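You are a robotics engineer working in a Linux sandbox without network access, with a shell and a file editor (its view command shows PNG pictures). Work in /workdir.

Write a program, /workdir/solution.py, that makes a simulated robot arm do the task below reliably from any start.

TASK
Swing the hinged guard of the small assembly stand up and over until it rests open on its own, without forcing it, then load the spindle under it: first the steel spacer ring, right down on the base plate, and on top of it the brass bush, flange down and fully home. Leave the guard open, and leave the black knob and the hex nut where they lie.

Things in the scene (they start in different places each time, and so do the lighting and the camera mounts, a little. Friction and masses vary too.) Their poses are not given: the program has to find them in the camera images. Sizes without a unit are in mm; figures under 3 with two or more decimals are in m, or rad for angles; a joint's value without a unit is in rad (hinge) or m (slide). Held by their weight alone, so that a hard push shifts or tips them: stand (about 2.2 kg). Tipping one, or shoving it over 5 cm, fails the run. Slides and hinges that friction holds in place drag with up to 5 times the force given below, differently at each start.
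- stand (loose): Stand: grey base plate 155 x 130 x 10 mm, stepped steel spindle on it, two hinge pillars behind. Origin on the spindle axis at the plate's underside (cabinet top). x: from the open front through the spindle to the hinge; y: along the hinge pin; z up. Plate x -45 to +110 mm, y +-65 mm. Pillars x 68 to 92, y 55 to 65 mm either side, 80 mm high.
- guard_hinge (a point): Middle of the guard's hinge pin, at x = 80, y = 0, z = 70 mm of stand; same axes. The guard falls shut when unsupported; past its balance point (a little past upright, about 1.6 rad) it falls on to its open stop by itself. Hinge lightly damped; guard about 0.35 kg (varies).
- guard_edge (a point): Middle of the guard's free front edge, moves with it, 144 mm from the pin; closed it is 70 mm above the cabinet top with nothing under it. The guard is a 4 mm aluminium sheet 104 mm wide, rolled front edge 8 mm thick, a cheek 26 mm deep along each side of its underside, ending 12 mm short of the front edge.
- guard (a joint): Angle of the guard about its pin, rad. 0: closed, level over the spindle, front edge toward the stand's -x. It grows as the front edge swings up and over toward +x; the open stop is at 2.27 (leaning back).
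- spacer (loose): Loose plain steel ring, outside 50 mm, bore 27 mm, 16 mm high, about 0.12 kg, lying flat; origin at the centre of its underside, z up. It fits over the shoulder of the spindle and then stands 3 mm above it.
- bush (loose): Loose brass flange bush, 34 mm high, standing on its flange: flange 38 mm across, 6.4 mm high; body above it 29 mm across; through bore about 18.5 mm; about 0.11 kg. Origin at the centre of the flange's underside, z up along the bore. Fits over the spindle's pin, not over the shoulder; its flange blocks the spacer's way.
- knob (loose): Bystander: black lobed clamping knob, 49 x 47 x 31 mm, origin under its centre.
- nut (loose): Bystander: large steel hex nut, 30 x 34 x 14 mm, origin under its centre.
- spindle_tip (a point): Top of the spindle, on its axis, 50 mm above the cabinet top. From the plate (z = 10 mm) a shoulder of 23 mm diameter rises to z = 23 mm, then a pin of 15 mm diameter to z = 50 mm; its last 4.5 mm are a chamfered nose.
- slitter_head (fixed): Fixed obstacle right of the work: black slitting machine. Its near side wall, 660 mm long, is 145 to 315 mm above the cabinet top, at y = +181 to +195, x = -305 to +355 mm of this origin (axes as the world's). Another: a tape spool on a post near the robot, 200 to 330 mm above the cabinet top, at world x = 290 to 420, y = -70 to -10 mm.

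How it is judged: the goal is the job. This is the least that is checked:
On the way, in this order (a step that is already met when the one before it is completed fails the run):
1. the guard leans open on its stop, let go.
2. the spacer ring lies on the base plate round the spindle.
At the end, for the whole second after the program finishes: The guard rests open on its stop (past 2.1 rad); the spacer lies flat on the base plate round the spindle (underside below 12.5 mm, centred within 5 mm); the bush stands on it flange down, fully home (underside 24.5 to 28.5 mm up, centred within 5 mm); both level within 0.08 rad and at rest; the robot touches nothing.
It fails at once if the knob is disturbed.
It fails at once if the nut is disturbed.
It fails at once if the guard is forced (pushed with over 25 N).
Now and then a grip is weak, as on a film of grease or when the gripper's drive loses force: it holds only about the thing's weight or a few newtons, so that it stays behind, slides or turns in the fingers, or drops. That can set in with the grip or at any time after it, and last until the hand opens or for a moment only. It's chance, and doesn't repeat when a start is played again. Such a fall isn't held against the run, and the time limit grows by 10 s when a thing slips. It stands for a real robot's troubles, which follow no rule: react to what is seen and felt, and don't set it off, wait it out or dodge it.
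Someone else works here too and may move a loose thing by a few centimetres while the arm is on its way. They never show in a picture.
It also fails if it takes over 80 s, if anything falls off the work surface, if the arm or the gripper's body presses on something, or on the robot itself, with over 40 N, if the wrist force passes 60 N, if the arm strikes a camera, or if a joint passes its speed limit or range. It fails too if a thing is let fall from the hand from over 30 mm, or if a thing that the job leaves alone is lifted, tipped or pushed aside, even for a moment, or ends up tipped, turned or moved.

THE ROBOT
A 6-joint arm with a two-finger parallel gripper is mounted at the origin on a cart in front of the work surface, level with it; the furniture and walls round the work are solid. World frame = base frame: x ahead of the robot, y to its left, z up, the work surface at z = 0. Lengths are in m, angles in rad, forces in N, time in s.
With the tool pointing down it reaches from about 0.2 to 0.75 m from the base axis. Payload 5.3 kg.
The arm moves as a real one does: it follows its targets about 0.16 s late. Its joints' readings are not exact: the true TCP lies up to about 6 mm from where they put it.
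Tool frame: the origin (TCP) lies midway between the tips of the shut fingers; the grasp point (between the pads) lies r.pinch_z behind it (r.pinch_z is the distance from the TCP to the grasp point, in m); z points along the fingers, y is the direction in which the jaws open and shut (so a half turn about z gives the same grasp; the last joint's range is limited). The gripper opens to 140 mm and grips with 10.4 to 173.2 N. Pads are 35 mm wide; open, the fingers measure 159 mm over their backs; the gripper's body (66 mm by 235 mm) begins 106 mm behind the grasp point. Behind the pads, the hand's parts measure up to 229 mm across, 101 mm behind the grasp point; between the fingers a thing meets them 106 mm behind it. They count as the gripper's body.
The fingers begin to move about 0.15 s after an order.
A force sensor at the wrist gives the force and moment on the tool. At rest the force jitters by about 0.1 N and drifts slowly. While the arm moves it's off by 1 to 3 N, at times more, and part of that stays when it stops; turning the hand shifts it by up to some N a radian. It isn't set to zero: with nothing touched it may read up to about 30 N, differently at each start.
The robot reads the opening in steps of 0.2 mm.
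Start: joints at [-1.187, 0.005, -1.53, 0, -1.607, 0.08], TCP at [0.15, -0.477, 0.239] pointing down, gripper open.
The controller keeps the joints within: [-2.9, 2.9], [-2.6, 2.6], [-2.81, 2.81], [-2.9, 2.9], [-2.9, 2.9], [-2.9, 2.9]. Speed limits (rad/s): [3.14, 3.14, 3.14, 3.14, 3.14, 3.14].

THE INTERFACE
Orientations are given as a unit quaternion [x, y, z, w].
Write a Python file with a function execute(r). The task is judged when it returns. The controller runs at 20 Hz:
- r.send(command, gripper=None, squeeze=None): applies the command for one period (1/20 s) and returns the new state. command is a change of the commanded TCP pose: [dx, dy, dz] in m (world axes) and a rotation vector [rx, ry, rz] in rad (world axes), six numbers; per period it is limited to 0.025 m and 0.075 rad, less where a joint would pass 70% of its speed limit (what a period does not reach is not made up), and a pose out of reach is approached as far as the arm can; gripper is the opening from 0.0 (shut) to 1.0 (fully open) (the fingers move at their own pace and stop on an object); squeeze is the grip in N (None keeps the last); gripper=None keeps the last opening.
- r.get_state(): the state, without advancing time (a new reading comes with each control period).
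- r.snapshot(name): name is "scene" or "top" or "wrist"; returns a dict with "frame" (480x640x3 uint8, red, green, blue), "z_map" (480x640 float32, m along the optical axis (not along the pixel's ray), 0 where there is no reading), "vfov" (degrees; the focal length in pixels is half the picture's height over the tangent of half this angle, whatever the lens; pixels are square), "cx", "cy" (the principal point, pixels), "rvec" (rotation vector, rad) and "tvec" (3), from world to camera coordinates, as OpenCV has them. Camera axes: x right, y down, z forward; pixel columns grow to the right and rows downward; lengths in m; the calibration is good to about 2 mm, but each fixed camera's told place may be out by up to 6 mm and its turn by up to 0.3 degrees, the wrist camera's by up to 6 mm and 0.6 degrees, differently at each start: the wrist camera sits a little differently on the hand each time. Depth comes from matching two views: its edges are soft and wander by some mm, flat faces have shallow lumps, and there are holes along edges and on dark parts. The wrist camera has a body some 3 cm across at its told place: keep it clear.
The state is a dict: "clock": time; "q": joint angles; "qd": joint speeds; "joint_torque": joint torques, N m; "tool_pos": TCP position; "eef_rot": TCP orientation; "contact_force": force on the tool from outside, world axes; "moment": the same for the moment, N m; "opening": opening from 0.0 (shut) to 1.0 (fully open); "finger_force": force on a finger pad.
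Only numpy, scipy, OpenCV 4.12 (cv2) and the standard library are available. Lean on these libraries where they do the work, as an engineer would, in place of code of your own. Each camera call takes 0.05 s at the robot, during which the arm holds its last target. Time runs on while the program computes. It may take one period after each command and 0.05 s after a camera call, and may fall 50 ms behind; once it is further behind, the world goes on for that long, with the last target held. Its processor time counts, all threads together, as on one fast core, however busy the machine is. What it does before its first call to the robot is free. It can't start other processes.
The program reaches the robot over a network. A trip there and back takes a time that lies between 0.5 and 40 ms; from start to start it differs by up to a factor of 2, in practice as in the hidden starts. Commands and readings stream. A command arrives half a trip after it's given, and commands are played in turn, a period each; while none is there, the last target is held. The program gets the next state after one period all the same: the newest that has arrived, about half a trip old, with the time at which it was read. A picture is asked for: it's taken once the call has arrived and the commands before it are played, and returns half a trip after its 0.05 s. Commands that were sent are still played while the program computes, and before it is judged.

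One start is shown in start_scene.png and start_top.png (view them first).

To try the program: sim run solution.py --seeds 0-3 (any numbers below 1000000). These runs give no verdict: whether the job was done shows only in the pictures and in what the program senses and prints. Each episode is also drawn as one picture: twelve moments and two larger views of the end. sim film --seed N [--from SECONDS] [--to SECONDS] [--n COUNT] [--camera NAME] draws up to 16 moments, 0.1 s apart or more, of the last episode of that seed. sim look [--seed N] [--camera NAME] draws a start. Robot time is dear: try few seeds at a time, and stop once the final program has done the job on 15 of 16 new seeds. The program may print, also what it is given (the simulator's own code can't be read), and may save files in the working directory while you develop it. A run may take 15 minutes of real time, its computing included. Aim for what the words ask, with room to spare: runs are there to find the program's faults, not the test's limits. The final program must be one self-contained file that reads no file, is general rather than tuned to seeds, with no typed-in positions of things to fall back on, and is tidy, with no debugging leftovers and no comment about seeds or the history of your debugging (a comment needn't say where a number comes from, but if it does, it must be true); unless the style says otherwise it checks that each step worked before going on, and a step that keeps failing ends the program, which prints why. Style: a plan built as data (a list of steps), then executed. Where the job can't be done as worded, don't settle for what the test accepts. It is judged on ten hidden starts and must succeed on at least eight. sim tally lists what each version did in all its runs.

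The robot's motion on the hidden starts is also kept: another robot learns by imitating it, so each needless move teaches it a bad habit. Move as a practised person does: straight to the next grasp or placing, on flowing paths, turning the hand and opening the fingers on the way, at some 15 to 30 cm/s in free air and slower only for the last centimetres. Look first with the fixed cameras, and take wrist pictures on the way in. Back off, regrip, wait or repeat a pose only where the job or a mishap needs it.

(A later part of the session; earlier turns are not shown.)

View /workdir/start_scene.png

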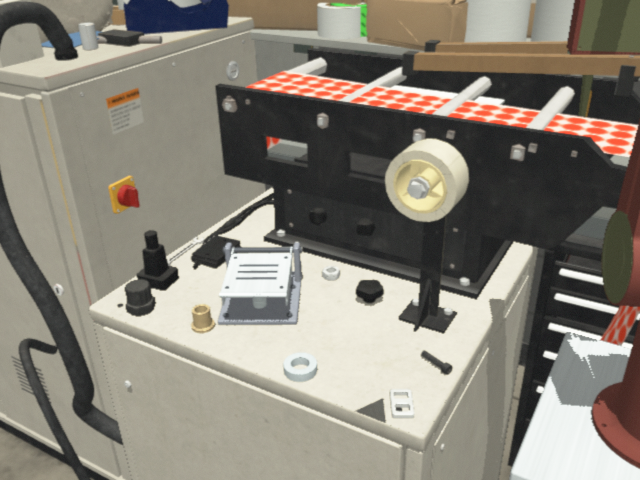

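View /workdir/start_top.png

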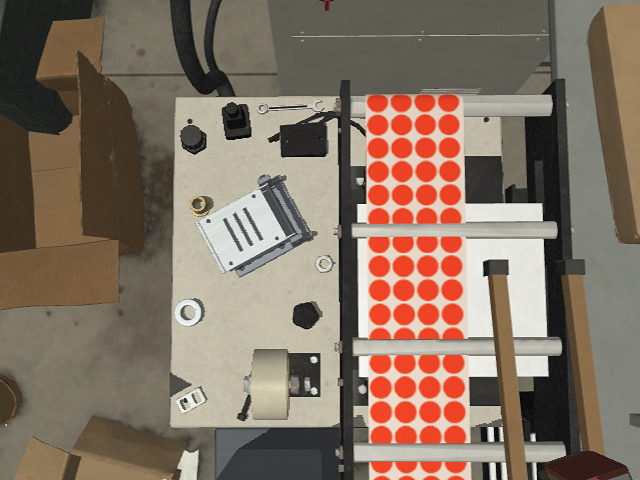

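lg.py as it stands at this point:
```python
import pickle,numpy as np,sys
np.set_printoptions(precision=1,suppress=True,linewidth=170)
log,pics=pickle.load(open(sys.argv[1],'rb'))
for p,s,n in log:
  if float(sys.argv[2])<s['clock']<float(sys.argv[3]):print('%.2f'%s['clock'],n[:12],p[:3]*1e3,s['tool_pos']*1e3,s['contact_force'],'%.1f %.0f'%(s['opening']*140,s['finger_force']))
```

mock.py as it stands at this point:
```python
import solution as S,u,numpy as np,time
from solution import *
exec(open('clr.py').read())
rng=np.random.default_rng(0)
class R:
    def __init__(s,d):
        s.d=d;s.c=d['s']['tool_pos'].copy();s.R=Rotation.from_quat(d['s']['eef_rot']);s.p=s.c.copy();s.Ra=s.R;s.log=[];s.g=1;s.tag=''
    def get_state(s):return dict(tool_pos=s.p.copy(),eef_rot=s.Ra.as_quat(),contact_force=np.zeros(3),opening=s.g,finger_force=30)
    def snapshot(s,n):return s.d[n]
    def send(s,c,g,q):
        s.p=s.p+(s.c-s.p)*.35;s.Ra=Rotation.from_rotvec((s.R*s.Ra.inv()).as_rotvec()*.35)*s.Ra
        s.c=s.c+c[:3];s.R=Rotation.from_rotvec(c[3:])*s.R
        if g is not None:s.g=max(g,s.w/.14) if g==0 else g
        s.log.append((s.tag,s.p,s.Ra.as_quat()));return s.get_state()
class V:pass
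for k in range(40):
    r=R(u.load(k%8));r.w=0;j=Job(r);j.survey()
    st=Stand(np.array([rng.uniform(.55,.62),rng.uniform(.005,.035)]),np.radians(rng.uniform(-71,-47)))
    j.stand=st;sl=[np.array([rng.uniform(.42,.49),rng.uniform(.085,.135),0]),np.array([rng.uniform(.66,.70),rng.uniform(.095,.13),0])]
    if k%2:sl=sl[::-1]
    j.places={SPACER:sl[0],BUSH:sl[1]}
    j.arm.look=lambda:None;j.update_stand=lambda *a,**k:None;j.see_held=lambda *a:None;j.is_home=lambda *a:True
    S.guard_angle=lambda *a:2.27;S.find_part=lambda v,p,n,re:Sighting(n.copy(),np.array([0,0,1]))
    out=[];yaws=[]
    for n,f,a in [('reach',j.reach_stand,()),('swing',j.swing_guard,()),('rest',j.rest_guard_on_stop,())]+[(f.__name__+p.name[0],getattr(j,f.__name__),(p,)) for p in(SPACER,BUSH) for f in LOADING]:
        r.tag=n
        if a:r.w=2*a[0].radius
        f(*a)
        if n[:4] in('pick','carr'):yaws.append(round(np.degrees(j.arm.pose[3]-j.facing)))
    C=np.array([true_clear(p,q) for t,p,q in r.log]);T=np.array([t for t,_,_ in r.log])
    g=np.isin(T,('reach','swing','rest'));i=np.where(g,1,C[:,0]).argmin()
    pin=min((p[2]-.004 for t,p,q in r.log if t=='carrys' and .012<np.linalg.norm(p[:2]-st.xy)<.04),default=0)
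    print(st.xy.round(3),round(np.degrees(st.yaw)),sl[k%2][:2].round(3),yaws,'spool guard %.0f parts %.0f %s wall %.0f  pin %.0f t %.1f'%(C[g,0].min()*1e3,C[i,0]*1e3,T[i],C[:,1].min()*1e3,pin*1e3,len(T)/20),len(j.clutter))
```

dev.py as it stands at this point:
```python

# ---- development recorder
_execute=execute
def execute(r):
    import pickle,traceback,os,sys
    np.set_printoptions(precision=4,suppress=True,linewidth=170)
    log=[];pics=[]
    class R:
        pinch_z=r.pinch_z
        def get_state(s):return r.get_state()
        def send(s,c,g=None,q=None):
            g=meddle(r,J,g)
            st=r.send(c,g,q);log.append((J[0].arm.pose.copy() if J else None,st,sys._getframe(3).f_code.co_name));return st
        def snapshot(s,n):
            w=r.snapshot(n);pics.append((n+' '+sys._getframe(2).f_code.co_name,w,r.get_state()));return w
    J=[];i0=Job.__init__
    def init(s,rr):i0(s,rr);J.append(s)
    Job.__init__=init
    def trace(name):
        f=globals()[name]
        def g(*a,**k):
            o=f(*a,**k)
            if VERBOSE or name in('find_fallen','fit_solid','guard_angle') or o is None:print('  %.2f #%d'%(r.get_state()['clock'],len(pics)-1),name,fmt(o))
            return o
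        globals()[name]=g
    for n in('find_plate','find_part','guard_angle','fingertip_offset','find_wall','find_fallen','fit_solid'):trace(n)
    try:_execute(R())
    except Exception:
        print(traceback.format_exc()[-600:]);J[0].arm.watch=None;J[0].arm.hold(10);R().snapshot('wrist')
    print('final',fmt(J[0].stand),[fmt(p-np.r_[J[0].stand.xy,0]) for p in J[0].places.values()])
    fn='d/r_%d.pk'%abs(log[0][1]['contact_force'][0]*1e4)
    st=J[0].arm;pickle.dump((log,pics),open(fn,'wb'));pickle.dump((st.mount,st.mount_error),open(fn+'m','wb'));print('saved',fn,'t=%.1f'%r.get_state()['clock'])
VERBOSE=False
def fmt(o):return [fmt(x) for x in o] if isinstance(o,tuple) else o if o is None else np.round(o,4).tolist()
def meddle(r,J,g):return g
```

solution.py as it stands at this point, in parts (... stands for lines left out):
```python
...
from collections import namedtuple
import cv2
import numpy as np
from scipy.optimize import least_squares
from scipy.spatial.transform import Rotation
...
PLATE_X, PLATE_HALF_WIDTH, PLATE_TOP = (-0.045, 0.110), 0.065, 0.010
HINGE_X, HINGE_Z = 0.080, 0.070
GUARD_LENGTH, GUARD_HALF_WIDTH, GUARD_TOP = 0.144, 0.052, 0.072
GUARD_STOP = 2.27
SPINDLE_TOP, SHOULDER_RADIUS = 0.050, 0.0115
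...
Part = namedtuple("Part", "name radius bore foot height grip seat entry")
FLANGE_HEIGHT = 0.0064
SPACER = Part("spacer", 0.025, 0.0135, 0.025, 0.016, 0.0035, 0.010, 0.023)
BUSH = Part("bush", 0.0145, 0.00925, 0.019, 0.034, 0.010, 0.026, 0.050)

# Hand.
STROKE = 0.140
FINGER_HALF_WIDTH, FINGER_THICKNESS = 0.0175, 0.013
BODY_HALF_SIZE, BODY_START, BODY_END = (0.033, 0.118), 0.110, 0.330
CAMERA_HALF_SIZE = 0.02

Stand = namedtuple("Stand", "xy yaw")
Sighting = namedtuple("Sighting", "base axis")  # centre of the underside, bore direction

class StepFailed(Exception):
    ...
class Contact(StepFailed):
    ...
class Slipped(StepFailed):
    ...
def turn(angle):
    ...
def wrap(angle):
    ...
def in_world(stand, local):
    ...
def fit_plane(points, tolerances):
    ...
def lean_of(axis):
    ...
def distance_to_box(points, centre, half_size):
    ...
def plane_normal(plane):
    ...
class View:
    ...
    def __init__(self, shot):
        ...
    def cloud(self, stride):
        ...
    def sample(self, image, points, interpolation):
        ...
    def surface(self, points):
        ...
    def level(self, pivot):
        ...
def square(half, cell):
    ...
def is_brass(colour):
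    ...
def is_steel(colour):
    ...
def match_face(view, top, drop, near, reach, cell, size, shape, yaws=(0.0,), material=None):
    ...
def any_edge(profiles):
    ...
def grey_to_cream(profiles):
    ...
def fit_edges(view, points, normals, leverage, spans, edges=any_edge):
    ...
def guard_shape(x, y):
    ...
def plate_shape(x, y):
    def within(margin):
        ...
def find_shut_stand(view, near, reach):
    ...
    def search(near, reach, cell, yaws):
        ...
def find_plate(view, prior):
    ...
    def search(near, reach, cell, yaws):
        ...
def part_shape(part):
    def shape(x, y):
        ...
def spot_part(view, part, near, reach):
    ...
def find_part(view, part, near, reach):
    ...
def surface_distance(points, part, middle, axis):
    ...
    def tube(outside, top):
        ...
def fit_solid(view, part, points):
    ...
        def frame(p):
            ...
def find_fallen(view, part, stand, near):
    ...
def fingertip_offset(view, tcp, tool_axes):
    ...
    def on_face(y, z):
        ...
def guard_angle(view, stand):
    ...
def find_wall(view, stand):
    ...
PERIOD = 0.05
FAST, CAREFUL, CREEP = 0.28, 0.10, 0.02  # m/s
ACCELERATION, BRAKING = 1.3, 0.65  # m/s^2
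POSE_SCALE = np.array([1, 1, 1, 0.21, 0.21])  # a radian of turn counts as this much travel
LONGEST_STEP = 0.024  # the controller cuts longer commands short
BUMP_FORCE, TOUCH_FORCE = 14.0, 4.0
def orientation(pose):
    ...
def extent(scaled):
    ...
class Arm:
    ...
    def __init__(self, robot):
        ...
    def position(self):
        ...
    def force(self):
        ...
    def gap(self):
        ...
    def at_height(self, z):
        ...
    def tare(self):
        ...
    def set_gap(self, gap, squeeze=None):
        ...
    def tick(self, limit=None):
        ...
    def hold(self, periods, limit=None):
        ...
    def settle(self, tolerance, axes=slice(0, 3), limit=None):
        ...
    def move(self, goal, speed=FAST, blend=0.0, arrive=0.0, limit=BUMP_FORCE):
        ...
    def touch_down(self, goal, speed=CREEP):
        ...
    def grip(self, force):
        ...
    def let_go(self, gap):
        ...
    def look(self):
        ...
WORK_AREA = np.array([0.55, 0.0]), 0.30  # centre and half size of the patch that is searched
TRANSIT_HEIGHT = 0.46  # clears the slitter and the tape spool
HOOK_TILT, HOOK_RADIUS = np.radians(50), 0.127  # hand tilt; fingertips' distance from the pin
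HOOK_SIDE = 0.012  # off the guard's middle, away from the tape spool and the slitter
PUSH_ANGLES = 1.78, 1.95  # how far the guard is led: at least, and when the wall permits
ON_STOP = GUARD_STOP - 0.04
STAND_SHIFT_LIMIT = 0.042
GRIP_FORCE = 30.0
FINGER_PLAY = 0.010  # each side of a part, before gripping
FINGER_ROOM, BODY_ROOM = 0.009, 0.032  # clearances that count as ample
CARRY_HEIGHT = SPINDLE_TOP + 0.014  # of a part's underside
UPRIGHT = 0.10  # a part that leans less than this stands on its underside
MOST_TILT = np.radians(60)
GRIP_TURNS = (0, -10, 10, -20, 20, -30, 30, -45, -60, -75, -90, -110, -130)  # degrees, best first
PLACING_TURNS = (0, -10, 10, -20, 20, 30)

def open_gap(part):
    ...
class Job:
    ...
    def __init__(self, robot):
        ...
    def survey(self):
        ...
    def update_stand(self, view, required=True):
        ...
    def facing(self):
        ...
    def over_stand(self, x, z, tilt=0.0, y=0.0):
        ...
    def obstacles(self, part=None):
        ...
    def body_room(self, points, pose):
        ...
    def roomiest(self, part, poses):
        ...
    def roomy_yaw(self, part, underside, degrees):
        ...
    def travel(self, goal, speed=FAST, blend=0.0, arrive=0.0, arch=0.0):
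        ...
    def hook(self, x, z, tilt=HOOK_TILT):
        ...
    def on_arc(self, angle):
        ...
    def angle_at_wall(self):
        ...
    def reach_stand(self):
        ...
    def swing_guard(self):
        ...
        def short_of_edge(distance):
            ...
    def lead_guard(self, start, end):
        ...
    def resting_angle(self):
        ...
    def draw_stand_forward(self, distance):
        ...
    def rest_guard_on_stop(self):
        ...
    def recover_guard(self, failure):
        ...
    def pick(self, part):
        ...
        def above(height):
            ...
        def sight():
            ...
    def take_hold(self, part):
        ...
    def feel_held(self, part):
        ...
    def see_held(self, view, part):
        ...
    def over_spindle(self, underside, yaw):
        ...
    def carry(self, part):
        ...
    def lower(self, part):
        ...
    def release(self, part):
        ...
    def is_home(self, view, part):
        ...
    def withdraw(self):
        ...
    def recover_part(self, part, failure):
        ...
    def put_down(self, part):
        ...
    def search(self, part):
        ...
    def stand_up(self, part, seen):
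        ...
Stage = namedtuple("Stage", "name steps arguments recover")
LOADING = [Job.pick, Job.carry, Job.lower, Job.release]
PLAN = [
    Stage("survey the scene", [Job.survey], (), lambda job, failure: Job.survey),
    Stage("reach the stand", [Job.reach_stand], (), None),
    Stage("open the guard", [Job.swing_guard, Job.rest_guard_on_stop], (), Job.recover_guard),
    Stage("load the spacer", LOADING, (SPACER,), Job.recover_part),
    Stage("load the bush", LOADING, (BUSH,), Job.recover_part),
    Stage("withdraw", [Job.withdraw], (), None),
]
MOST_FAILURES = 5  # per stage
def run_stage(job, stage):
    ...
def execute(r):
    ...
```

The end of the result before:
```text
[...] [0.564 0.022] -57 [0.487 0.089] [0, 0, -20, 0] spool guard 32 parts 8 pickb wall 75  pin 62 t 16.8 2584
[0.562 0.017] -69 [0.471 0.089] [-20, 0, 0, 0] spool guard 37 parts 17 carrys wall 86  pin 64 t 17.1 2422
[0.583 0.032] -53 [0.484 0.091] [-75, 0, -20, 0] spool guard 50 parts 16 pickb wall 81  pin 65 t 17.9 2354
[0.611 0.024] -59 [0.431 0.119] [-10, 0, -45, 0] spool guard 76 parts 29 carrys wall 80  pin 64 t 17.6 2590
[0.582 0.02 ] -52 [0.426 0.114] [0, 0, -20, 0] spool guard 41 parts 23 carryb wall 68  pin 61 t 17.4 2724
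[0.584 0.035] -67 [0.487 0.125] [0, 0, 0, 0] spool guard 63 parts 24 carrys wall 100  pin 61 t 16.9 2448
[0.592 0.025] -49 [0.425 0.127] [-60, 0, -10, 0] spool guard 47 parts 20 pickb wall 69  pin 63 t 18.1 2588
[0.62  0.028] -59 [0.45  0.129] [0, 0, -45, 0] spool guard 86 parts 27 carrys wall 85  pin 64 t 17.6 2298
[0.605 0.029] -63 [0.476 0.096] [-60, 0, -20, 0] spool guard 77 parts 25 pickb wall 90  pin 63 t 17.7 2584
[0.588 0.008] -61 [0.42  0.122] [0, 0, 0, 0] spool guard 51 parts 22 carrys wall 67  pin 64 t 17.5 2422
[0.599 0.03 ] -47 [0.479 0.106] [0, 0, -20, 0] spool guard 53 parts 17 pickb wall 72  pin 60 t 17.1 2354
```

```bash
cd /workdir; cat > t6.py <<'E'
exec(open('mock.py').read().split('for k in range(40)')[0])
ims=[]
for k in range(4):
    r=R(u.load(k));j=Job(r);j.survey();P=j.clutter;im=np.zeros((800,450,3),'u1')
    f=lambda x,y:(int((.2-y)*1200),int((.87-x)*1200))
    for p in P:cv2.circle(im,f(*p[:2]),1,(0,0,255) if p[2]>.11 else (0,255,0),-1)
    cv2.rectangle(im,f(.29,-.01),f(.42,-.07),(255,255,255));ims.append(im)
cv2.imwrite('a.png',np.hstack(ims))
E
python3 t6.py
```

View /workdir/a.png

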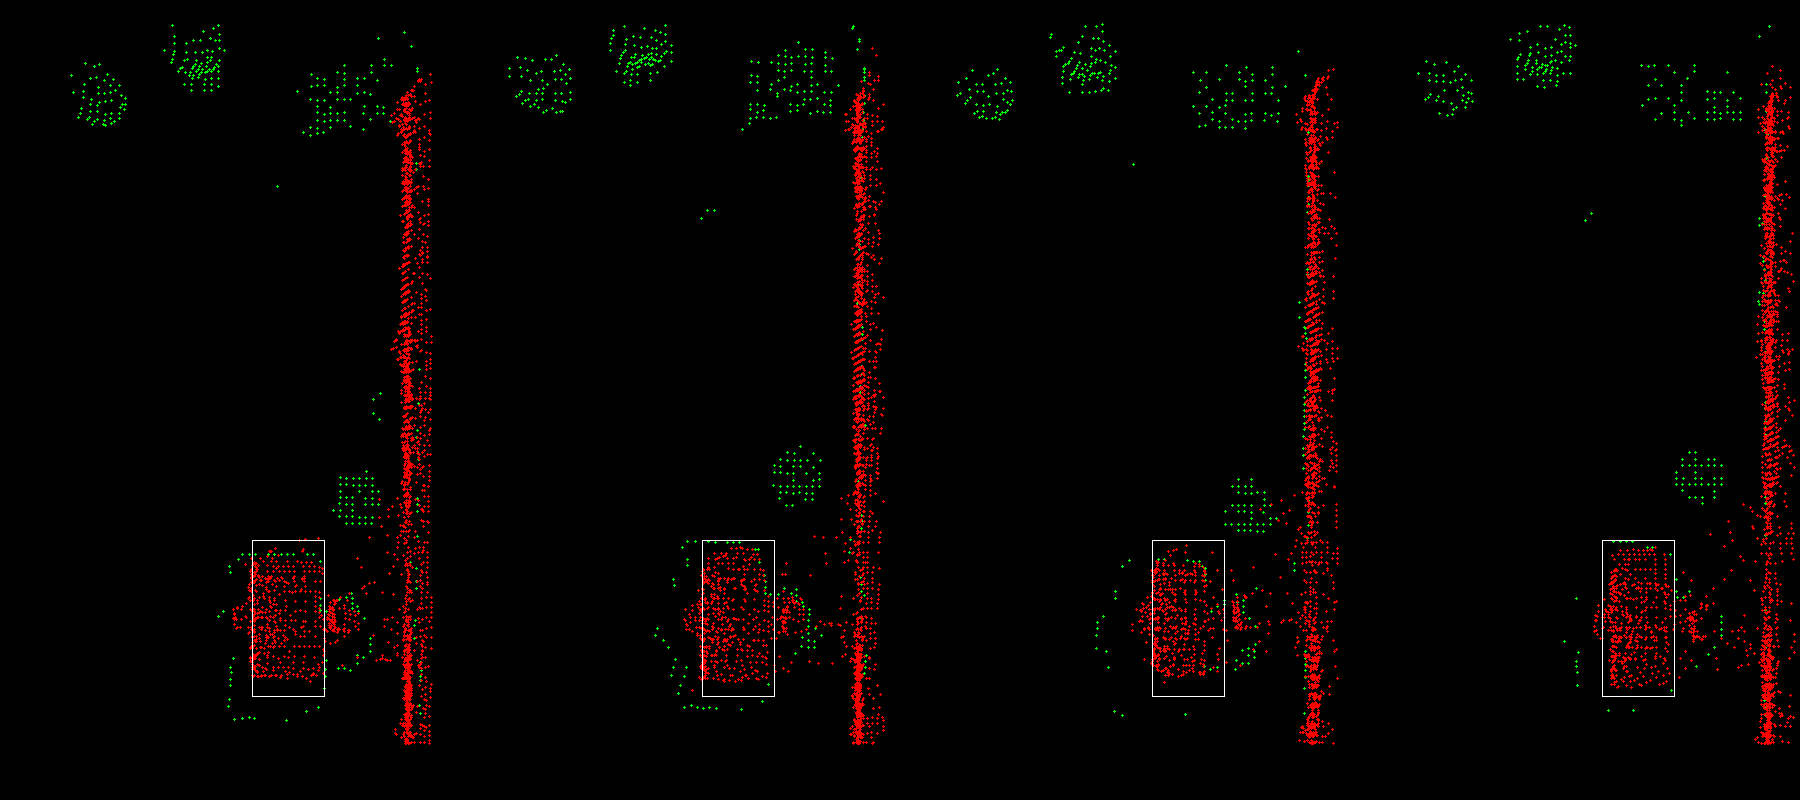

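```bash
cd /workdir; sed -i 's/FINGER_ROOM, BODY_ROOM = 0.009, 0.032/FINGER_ROOM, BODY_ROOM = 0.008, 0.038/; s/FINGER_THICKNESS = 0.0175, 0.013/FINGER_THICKNESS = 0.0175, 0.011/' solution.py
python3 mock.py | awk '{for(i=1;i<=NF;i++)if($i=="parts")printf "%s ",$(i+1)}'; echo
python3 - <<'E'
d=open('dev.py').read()
d=d.replace("    fn='d/r_%d","    C=np.array([true_clear(s['tool_pos'],s['eef_rot']) for p,s,n in log[30::2]]);print('clear spool,wall',C.min(0).round(3))\n    fn='d/r_%d")
d=d.replace(" or o is None:"," or (o is None and name!='find_plate'):")
open('dev.py','w').write(d+open('clr.py').read())
E
cat solution.py dev.py > ex.py; sim run ex.py --seeds 5,8-14
```

```text
29 27 30 17 28 15 26 24 25 31 28 27 25 30 35 26 28 16 30 23 24 28 24 17 31 27 19 25 15 15 22 25 29 23 24 28 27 25 30 23 
seed 5: ran (24.73 s, 0.18 s of it while the program computed)
  peaks (forces smoothed over 0.04 s; joint_speed as a share of its limit): {'wrist_N': 6.2, 'joint_speed': 0.43}
  printed:
      7.97 #5 guard_angle 2.0125
      8.32 #6 guard_angle 2.0164
    The slitter stops the guard at 2.02 rad: sliding the stand forward.
      11.93 #9 guard_angle 2.2945
      23.30 #20 guard_angle 2.2653
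    Done: the guard is open, the spacer and the bush are home.
    final [[0.57, 0.0226], -1.0132] [[0.0009, 0.0003, 0.0099], [0.0012, -0.0008, 0.0258]]
    clear spool,wall [0.027 0.025]
    saved d/r_23282.pk t=23.4
seed 8: ran (21.99 s, 0.12 s of it while the program computed)
  peaks (forces smoothed over 0.04 s; joint_speed as a share of its limit): {'wrist_N': 4.54, 'joint_speed': 0.36}; upsets: ['stand was moved 16 mm at 4.5 s']
  printed:
      8.07 #5 guard_angle 2.021
      8.43 #6 guard_angle 2.1852
      8.63 #7 guard_angle 2.2821
      20.62 #18 guard_angle 2.2943
    Done: the guard is open, the spacer and the bush are home.
    final [[0.5971, 0.0288], -1.0318] [[-0.0001, 0.0003, 0.01], [-0.0015, -0.0003, 0.0258]]
    clear spool,wall [0.028 0.083]
    saved d/r_2546.pk t=20.7
seed 9: ran (21.47 s, 0.17 s of it while the program computed)
  peaks (forces smoothed over 0.04 s; joint_speed as a share of its limit): {'wrist_N': 4.42, 'joint_speed': 0.4}; upsets: ['stand was moved 22 mm at 4.5 s']
  printed:
      8.17 #5 guard_angle 2.2658
      20.06 #16 guard_angle 2.2123
    Done: the guard is open, the spacer and the bush are home.
    final [[0.5897, 0.0047], -0.8551] [[0.0005, -0.0003, 0.0101], [0.0011, -0.0011, 0.0256]]
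    clear spool,wall [0.021 0.048]
    saved d/r_52384.pk t=20.2
seed 10: ran (21.06 s, 0.17 s of it while the program computed)
  peaks (forces smoothed over 0.04 s; joint_speed as a share of its limit): {'wrist_N': 4.54, 'joint_speed': 0.36}
  printed:
      8.18 #5 guard_angle 2.2435
      19.65 #16 guard_angle 2.1784
    Done: the guard is open, the spacer and the bush are home.
    final [[0.5776, 0.0078], -0.9203] [[0.0008, 0.0004, 0.01], [-0.0013, -0.001, 0.0256]]
    clear spool,wall [0.021 0.054]
    saved d/r_33176.pk t=19.8
seed 11: ran (23.27 s, 0.19 s of it while the program computed)
  peaks (forces smoothed over 0.04 s; joint_speed as a share of its limit): {'wrist_N': 5.79, 'joint_speed': 0.38}
  printed:
      8.22 #5 guard_angle 2.2308
    load the bush: the bush stuck 8 mm short of home.
      21.82 #18 guard_angle 2.1742
    Done: the guard is open, the spacer and the bush are home.
    final [[0.5931, -0.0011], -0.83] [[0.0004, -0.0011, 0.0101], [0.0018, -0.0011, 0.0258]]
    clear spool,wall [0.026 0.041]
    saved d/r_77089.pk t=22.0
seed 12: ran (24.57 s, 0.15 s of it while the program computed)
  peaks (forces smoothed over 0.04 s; joint_speed as a share of its limit): {'wrist_N': 6.6, 'joint_speed': 0.45}
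  printed:
      8.12 #5 guard_angle 2.1604
      8.47 #6 guard_angle 2.1666
    The slitter stops the guard at 2.17 rad: sliding the stand forward.
      11.68 #9 guard_angle 2.2912
      23.17 #20 guard_angle 2.1933
    Done: the guard is open, the spacer and the bush are home.
    final [[0.5718, 0.015], -0.9277] [[-0.0004, 0.001, 0.01], [0.0012, 0.0001, 0.0256]]
    clear spool,wall [0.025 0.028]
    saved d/r_41313.pk t=23.3
seed 13: ran (25.77 s, 0.14 s of it while the program computed)
  peaks (forces smoothed over 0.04 s; joint_speed as a share of its limit): {'wrist_N': 5.04, 'joint_speed': 0.46}; upsets: ['stand was moved 32 mm at 4.1 s']
  printed:
      7.98 #5 guard_angle 1.7592
      8.33 #6 guard_angle 1.762
    The slitter stops the guard at 1.76 rad: sliding the stand forward.
      12.10 #9 guard_angle 2.1194
      12.45 #10 guard_angle 2.1163
    The stand may be slid no further: the guard leans on the slitter, at 2.12 rad.
      24.39 #21 guard_angle 2.0702
    Done: the guard is open, the spacer and the bush are home.
    final [[0.5704, -0.0012], -0.9603] [[-0.0002, 0.0002, 0.0098], [-0.0002, 0.0008, 0.0254]]
    clear spool,wall [0.015 0.   ]
    saved d/r_25551.pk t=24.5
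seed 14: ran (21.42 s, 0.13 s of it while the program computed)
  peaks (forces smoothed over 0.04 s; joint_speed as a share of its limit): {'wrist_N': 4.19, 'joint_speed': 0.38}
  printed:
      8.18 #5 guard_angle 2.2681
      20.05 #16 guard_angle 2.118
    Done: the guard is open, the spacer and the bush are home.
    final [[0.6133, 0.0126], -0.8987] [[0.0007, 0.0005, 0.0099], [0.0013, -0.0004, 0.0257]]
    clear spool,wall [0.031 0.059]
    saved d/r_64670.pk t=20.1
seed 5 drawn, picture: /workdir/pics/film_29_5.png
seed 8 drawn, picture: /workdir/pics/film_29_8.png
seed 9 drawn, picture: /workdir/pics/film_29_9.png
seed 10 drawn, picture: /workdir/pics/film_29_10.png
seed 11 drawn, picture: /workdir/pics/film_29_11.png
seed 12 drawn, picture: /workdir/pics/film_29_12.png
seed 13 drawn, picture: /workdir/pics/film_29_13.png
seed 14 drawn, picture: /workdir/pics/film_29_14.png
8 run
```

```bash
cd /workdir; python3 lg.py d/r_77089.pk 16.6 19; cat > t7.py <<'E'
import solution as S,rv,glob
from solution import *
def slope(view,stand):
    points = view.cloud(2)
    along, across = ((points[:, :2] - stand.xy) @ turn(stand.yaw)).T
    ahead, up = HINGE_X - along, points[:, 2] - HINGE_Z
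    a=guard_angle(view,stand)
    if a is None:return None
    out,off=ahead*np.cos(a)+up*np.sin(a),up*np.cos(a)-ahead*np.sin(a)
    m=(abs(across)<.04)&(out>.028)&(out<.11)&(abs(off+.003)<.006)
    pl=fit_plane(np.c_[out,across,off][m],(.004,.002,.002))
    return round(a,3),round(a+pl[0],3),round(np.ptp(out[m]),3),m.sum()
for f,st in(('77089',([.5931,-.0011],-.83)),('33176',([.5776,.0078],-.9203)),('52384',([.5897,.0047],-.8551)),('64670',([.6133,.0126],-.8987)),('2546',([.5971,.0288],-1.03)),('41313',([.58,0],-.93)),('23282',([.58,.0],-1.02)),('14402',([.615,.005],-.845))):
    s=Stand(np.array(st[0]),st[1]);o=[]
    for v in rv.views('d/r_%s.pk'%f,S)[3:11]:
        if 'resting' in v.tag:o.append(slope(v,s))
        elif 'swing' in v.tag or 'draw' in v.tag:s=find_plate(v,s) or s
    print(f,[x and [float(y) for y in x] for x in o])
E
python3 t7.py
```

View /workdir/pics/film_29_13.png

```text
16.65 travel [552.5  61.9  75.4] [530.5  89.5  73. ] [-8.1 10.6 -7.2] 27.7 30
16.70 travel [558.5  52.7  75.2] [538.4  82.5  74.5] [-8.2 10.5 -4.9] 27.7 30
16.75 travel [564.3  43.8  75. ] [545.6  74.5  75.4] [-8.8  9.8 -6.2] 27.7 30
16.86 carry [569.7  35.4  75. ] [558.1  57.8  75.8] [-5.8  8.6 -5.2] 27.7 30
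16.91 carry [575.2  27.   74.9] [562.   51.9  75.8] [-7.5 10.8 -6.4] 27.7 30
16.96 carry [580.1  19.4  74.9] [566.2  45.6  75.8] [-8.3 10.  -6.9] 27.7 30
17.01 carry [584.1  13.2  74.8] [570.9  38.6  75.8] [-6.9  8.4 -7.5] 27.7 30
17.06 carry [587.3   8.3  74.7] [575.6  31.6  75.8] [-7.7  7.  -7.8] 27.7 30
17.11 carry [589.6   4.7  74.7] [580.   25.   75.8] [-7.8  8.7 -7.1] 27.7 30
17.16 carry [591.    2.6  74.7] [583.7  19.2  75.7] [-6.3  6.9 -6.7] 27.7 30
17.21 carry [591.5   1.7  74.7] [586.7  14.5  75.6] [-7.3  7.6 -7.1] 27.7 30
17.31 carry [592.2   0.5  71.5] [590.2   8.1  75.2] [-7.7  8.9 -6.1] 27.7 30
17.36 carry [592.6  -0.5  67.6] [591.    6.1  74.5] [-7.   8.9 -5.9] 27.7 30
17.41 carry [592.9  -1.1  65.2] [590.8   4.3  72.8] [-7.2  9.2 -5.4] 27.7 30
17.46 carry [593.   -1.2  64.7] [590.1   2.7  70.5] [-7.9  8.6 -6.9] 27.7 30
17.51 settle [593.   -1.2  64.7] [590.1   1.4  68.6] [-7.9  8.7 -7.2] 27.7 30
17.56 settle [593.   -1.2  64.7] [591.4   0.6  67.2] [-6.8  8.6 -7.1] 27.7 30
17.61 settle [593.   -1.2  64.7] [592.4   0.1  66.4] [-6.7  8.8 -6.7] 27.7 30
17.66 settle [593.   -1.2  64.7] [593.1  -0.3  65.9] [-7.4  8.6 -7.3] 27.7 30
17.71 settle [593.   -1.2  64.7] [593.5  -0.5  65.6] [-7.2  8.7 -7.1] 27.7 30
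17.76 settle [593.   -1.2  64.7] [593.8  -0.7  65.4] [-7.3  9.  -6.5] 27.7 30
17.81 settle [593.   -1.2  64.7] [594.1  -0.9  65.3] [-7.1  9.3 -6.6] 27.7 30
17.86 settle [593.   -1.2  64.7] [594.3  -1.3  65.3] [-7.8  8.7 -6.6] 27.7 30
17.91 lower [593.   -1.2  63.2] [594.5  -1.5  65.3] [-7.9  9.1 -6.4] 27.7 30
17.96 lower [593.   -1.2  61.7] [594.6  -1.5  65. ] [-7.6  9.2 -6. ] 27.7 30
18.01 lower [593.   -1.2  60.2] [594.3  -1.5  64. ] [-7.7  8.3 -6.7] 27.7 30
18.06 lower [593.   -1.2  58.7] [594.   -1.6  62.6] [-8.1  8.9 -7.1] 27.7 30
18.11 lower [593.   -1.2  57.2] [593.7  -1.6  61.1] [-8.8  8.7 -6.7] 27.7 30
18.16 lower [593.   -1.2  55.7] [593.5  -1.6  59.5] [-8.3  8.4 -7. ] 27.7 30
18.21 lower [593.   -1.2  54.2] [593.3  -1.6  57.8] [-8.   8.9 -7.5] 27.7 30
18.26 lower [593.   -1.2  51.7] [593.2  -1.6  56.2] [-7.4  9.3 -7.4] 27.7 30
18.31 lower [593.   -1.2  49.2] [593.2  -1.6  54.5] [-8.2  8.9 -7.1] 27.7 30
18.36 lower [593.   -1.2  46.7] [593.1  -1.6  52.5] [-8.3 10.4 -5.8] 27.7 30
18.41 lower [593.   -1.2  44.2] [592.8  -1.6  50.2] [-9.6 11.4 -6.4] 27.7 30
18.46 lower [593.   -1.2  41.8] [592.7  -1.6  47.8] [-10.1  12.   -7.4] 27.7 30
18.51 lower [593.   -1.2  40.8] [592.6  -1.6  45.4] [-10.1  12.6  -6.7] 27.7 30
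18.56 touch_down [593.   -1.2  39.8] [592.6  -1.6  43.2] [-9.5 13.  -6.3] 27.7 30
18.61 carry [592.6  -1.6  48. ] [592.5  -1.6  41.4] [-9.9 13.4 -7.4] 27.7 30
18.66 carry [592.6  -1.6  54.5] [592.4  -1.6  41.1] [-10.   13.4  -6.3] 27.7 30
18.71 carry [592.6  -1.6  62. ] [592.4  -1.6  41.1] [-8.1 13.4 -7.5] 27.7 30
18.76 carry [592.6  -1.6  67.9] [591.2  -1.7  42.3] [ -7.   13.2 -10. ] 27.7 30
18.81 carry [592.6  -1.6  72.1] [590.3  -1.8  46.6] [-6.8 10.6 -9.4] 27.7 30
18.86 carry [592.6  -1.6  74.8] [590.3  -1.8  52.7] [-6.3  9.7 -5.4] 27.7 30
77089 [[2.229, 2.22, 0.082, 3153.0]]
33176 [[2.242, 2.246, 0.082, 3011.0]]
52384 [[2.267, 2.273, 0.082, 3228.0]]
64670 [[2.268, 2.275, 0.082, 3142.0]]
2546 [[2.021, 2.009, 0.082, 3561.0], [2.185, 2.172, 0.077, 1897.0], [2.282, 2.269, 0.079, 1765.0]]
41313 [[2.161, 2.176, 0.081, 3413.0], [2.167, 2.171, 0.073, 1907.0], [2.291, 2.267, 0.034, 820.0]]
23282 [[2.011, 2.021, 0.082, 3394.0], [2.016, 2.022, 0.063, 1718.0], [2.295, 2.269, 0.025, 606.0]]
14402 [[2.205, 2.216, 0.081, 2639.0], [2.212, 2.214, 0.057, 1182.0], [2.285, 2.252, 0.018, 300.0]]
```

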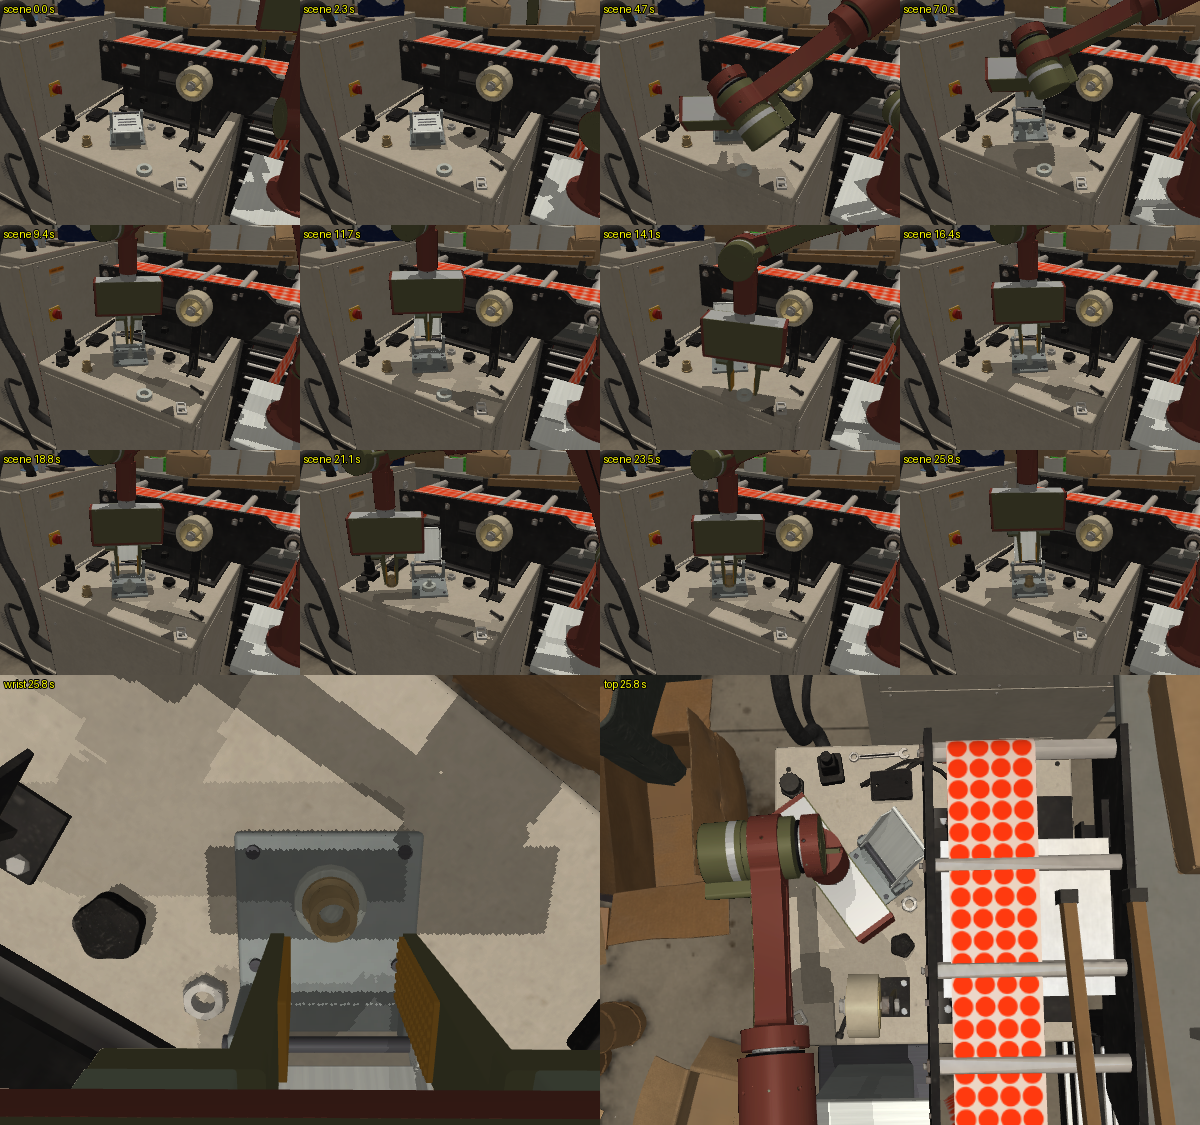

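```bash
cd /workdir; cat > t8.py <<'E'
import solution as S,rv,glob,pickle
from solution import *
ims=[];a=np.linspace(0,6.28,30)
def crop(v,c,circ):
    c=rv.px(v,c).astype(int)-55;im=cv2.resize(cv2.convertScaleAbs(v.colour[c[1]:c[1]+110,c[0]:c[0]+110,::-1],alpha=2),None,fx=4,fy=4,interpolation=2)
    for o,r,col in circ:
        for p in rv.px(v,o+np.c_[r*np.cos(a),r*np.sin(a),0*a]):cv2.circle(im,tuple(((p-c+.5)*4).astype(int)),1,col,-1)
    return im
rows=[[],[],[]]
for f,st in(('77089',([.5931,-.0011],-.83)),('33176',([.5776,.0078],-.9203)),('52384',([.5897,.0047],-.8551)),('64670',([.6133,.0126],-.8987))):
    s=Stand(np.array(st[0]),st[1]);V=rv.views('d/r_%s.pk'%f,S)
    v=V[-3];e=v.tcp+v.tool_axes@(0,0,.01);p=find_part(v,BUSH,e,.008);s1=find_plate(v,s);t=p.base+.034*p.axis
    ih=(t-v.tcp)@v.tool_axes+(0,0,.034)
    rows[0].append(crop(v,t-(0,0,.015),[(t,.0145,(0,0,255)),(t,.00925,(0,0,255)),(t-(0,0,.034),.019,(0,255,0)),(t-(0,0,.034),.00925,(0,255,0))]))
    v=V[-2];s2=find_plate(v,s);p2=find_part(v,BUSH,np.r_[s.xy,.026],.008);t=p2.base+.034*p2.axis
    rows[1].append(crop(v,t-(0,0,.015),[(t,.0145,(0,0,255)),(t,.00925,(0,0,255)),(np.r_[s2.xy,.05],.004,(255,255,0)),(t-(0,0,.034),.019,(0,255,0))]))
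    v=V[-6];s3=find_plate(v,s) or s
    rows[2].append(crop(v,np.r_[s3.xy,.035],[(np.r_[s3.xy,.05],.004,(255,255,0)),(np.r_[s3.xy,.0455],.0075,(0,0,255)),(np.r_[s3.xy,.023],.0115,(0,0,255))]))
    log=pickle.load(open('d/r_%s.pk'%f,'rb'))[0];L=[(p,s_) for p,s_,n in log if n=='let_go'][-1]
    print(f,(ih*1e3).round(1),p.axis.round(3),(s1.xy*1e3).round(1),(s2.xy*1e3).round(1),'top-stand',((t[:2]-s2.xy)*1e3).round(1),'arm err',((L[1]['tool_pos']-L[0][:3])*1e3).round(1))
cv2.imwrite('a.png',np.vstack([np.hstack(r) for r in rows]))
E
python3 t8.py
```

View /workdir/a.png

```text
77089 [-0.8 -0.  10.6] [0.025 0.016 1.   ] [593.  -1.] [593.2  -1.2] top-stand [ 1.4 -0.3] arm err [ 0.3 -0.3 -0.8]
33176 [-0.2  0.6 11.4] [-0.006  0.014  1.   ] [576.4   6.6] [577.7   7.8] top-stand [-1.2 -1.2] arm err [ 0.2 -0.4 -0.5]
52384 [-0.5 -0.3 11.2] [-0.023  0.003  1.   ] [590.3   4.1] [589.7   4.6] top-stand [ 1.1 -0.6] arm err [-0.  -0.4 -0. ]
64670 [ 0.2 -0.5 11.2] [ 0.    -0.002  1.   ] [613.4  12.3] [613.3  12.5] top-stand [ 0.7 -0.5] arm err [ 0.1 -0.5 -0.9]
Traceback (most recent call last):
  File "/workdir/t8.py", line 21, in <module>
    cv2.imwrite('a.png',np.vstack([np.hstack(r) for r in rows]))
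                                   ~~~~~~~~~^^^
ValueError: all the input array dimensions except for the concatenation axis must match exactly, but along dimension 0, the array at index 0 has size 424 and the array at index 1 has size 440
```

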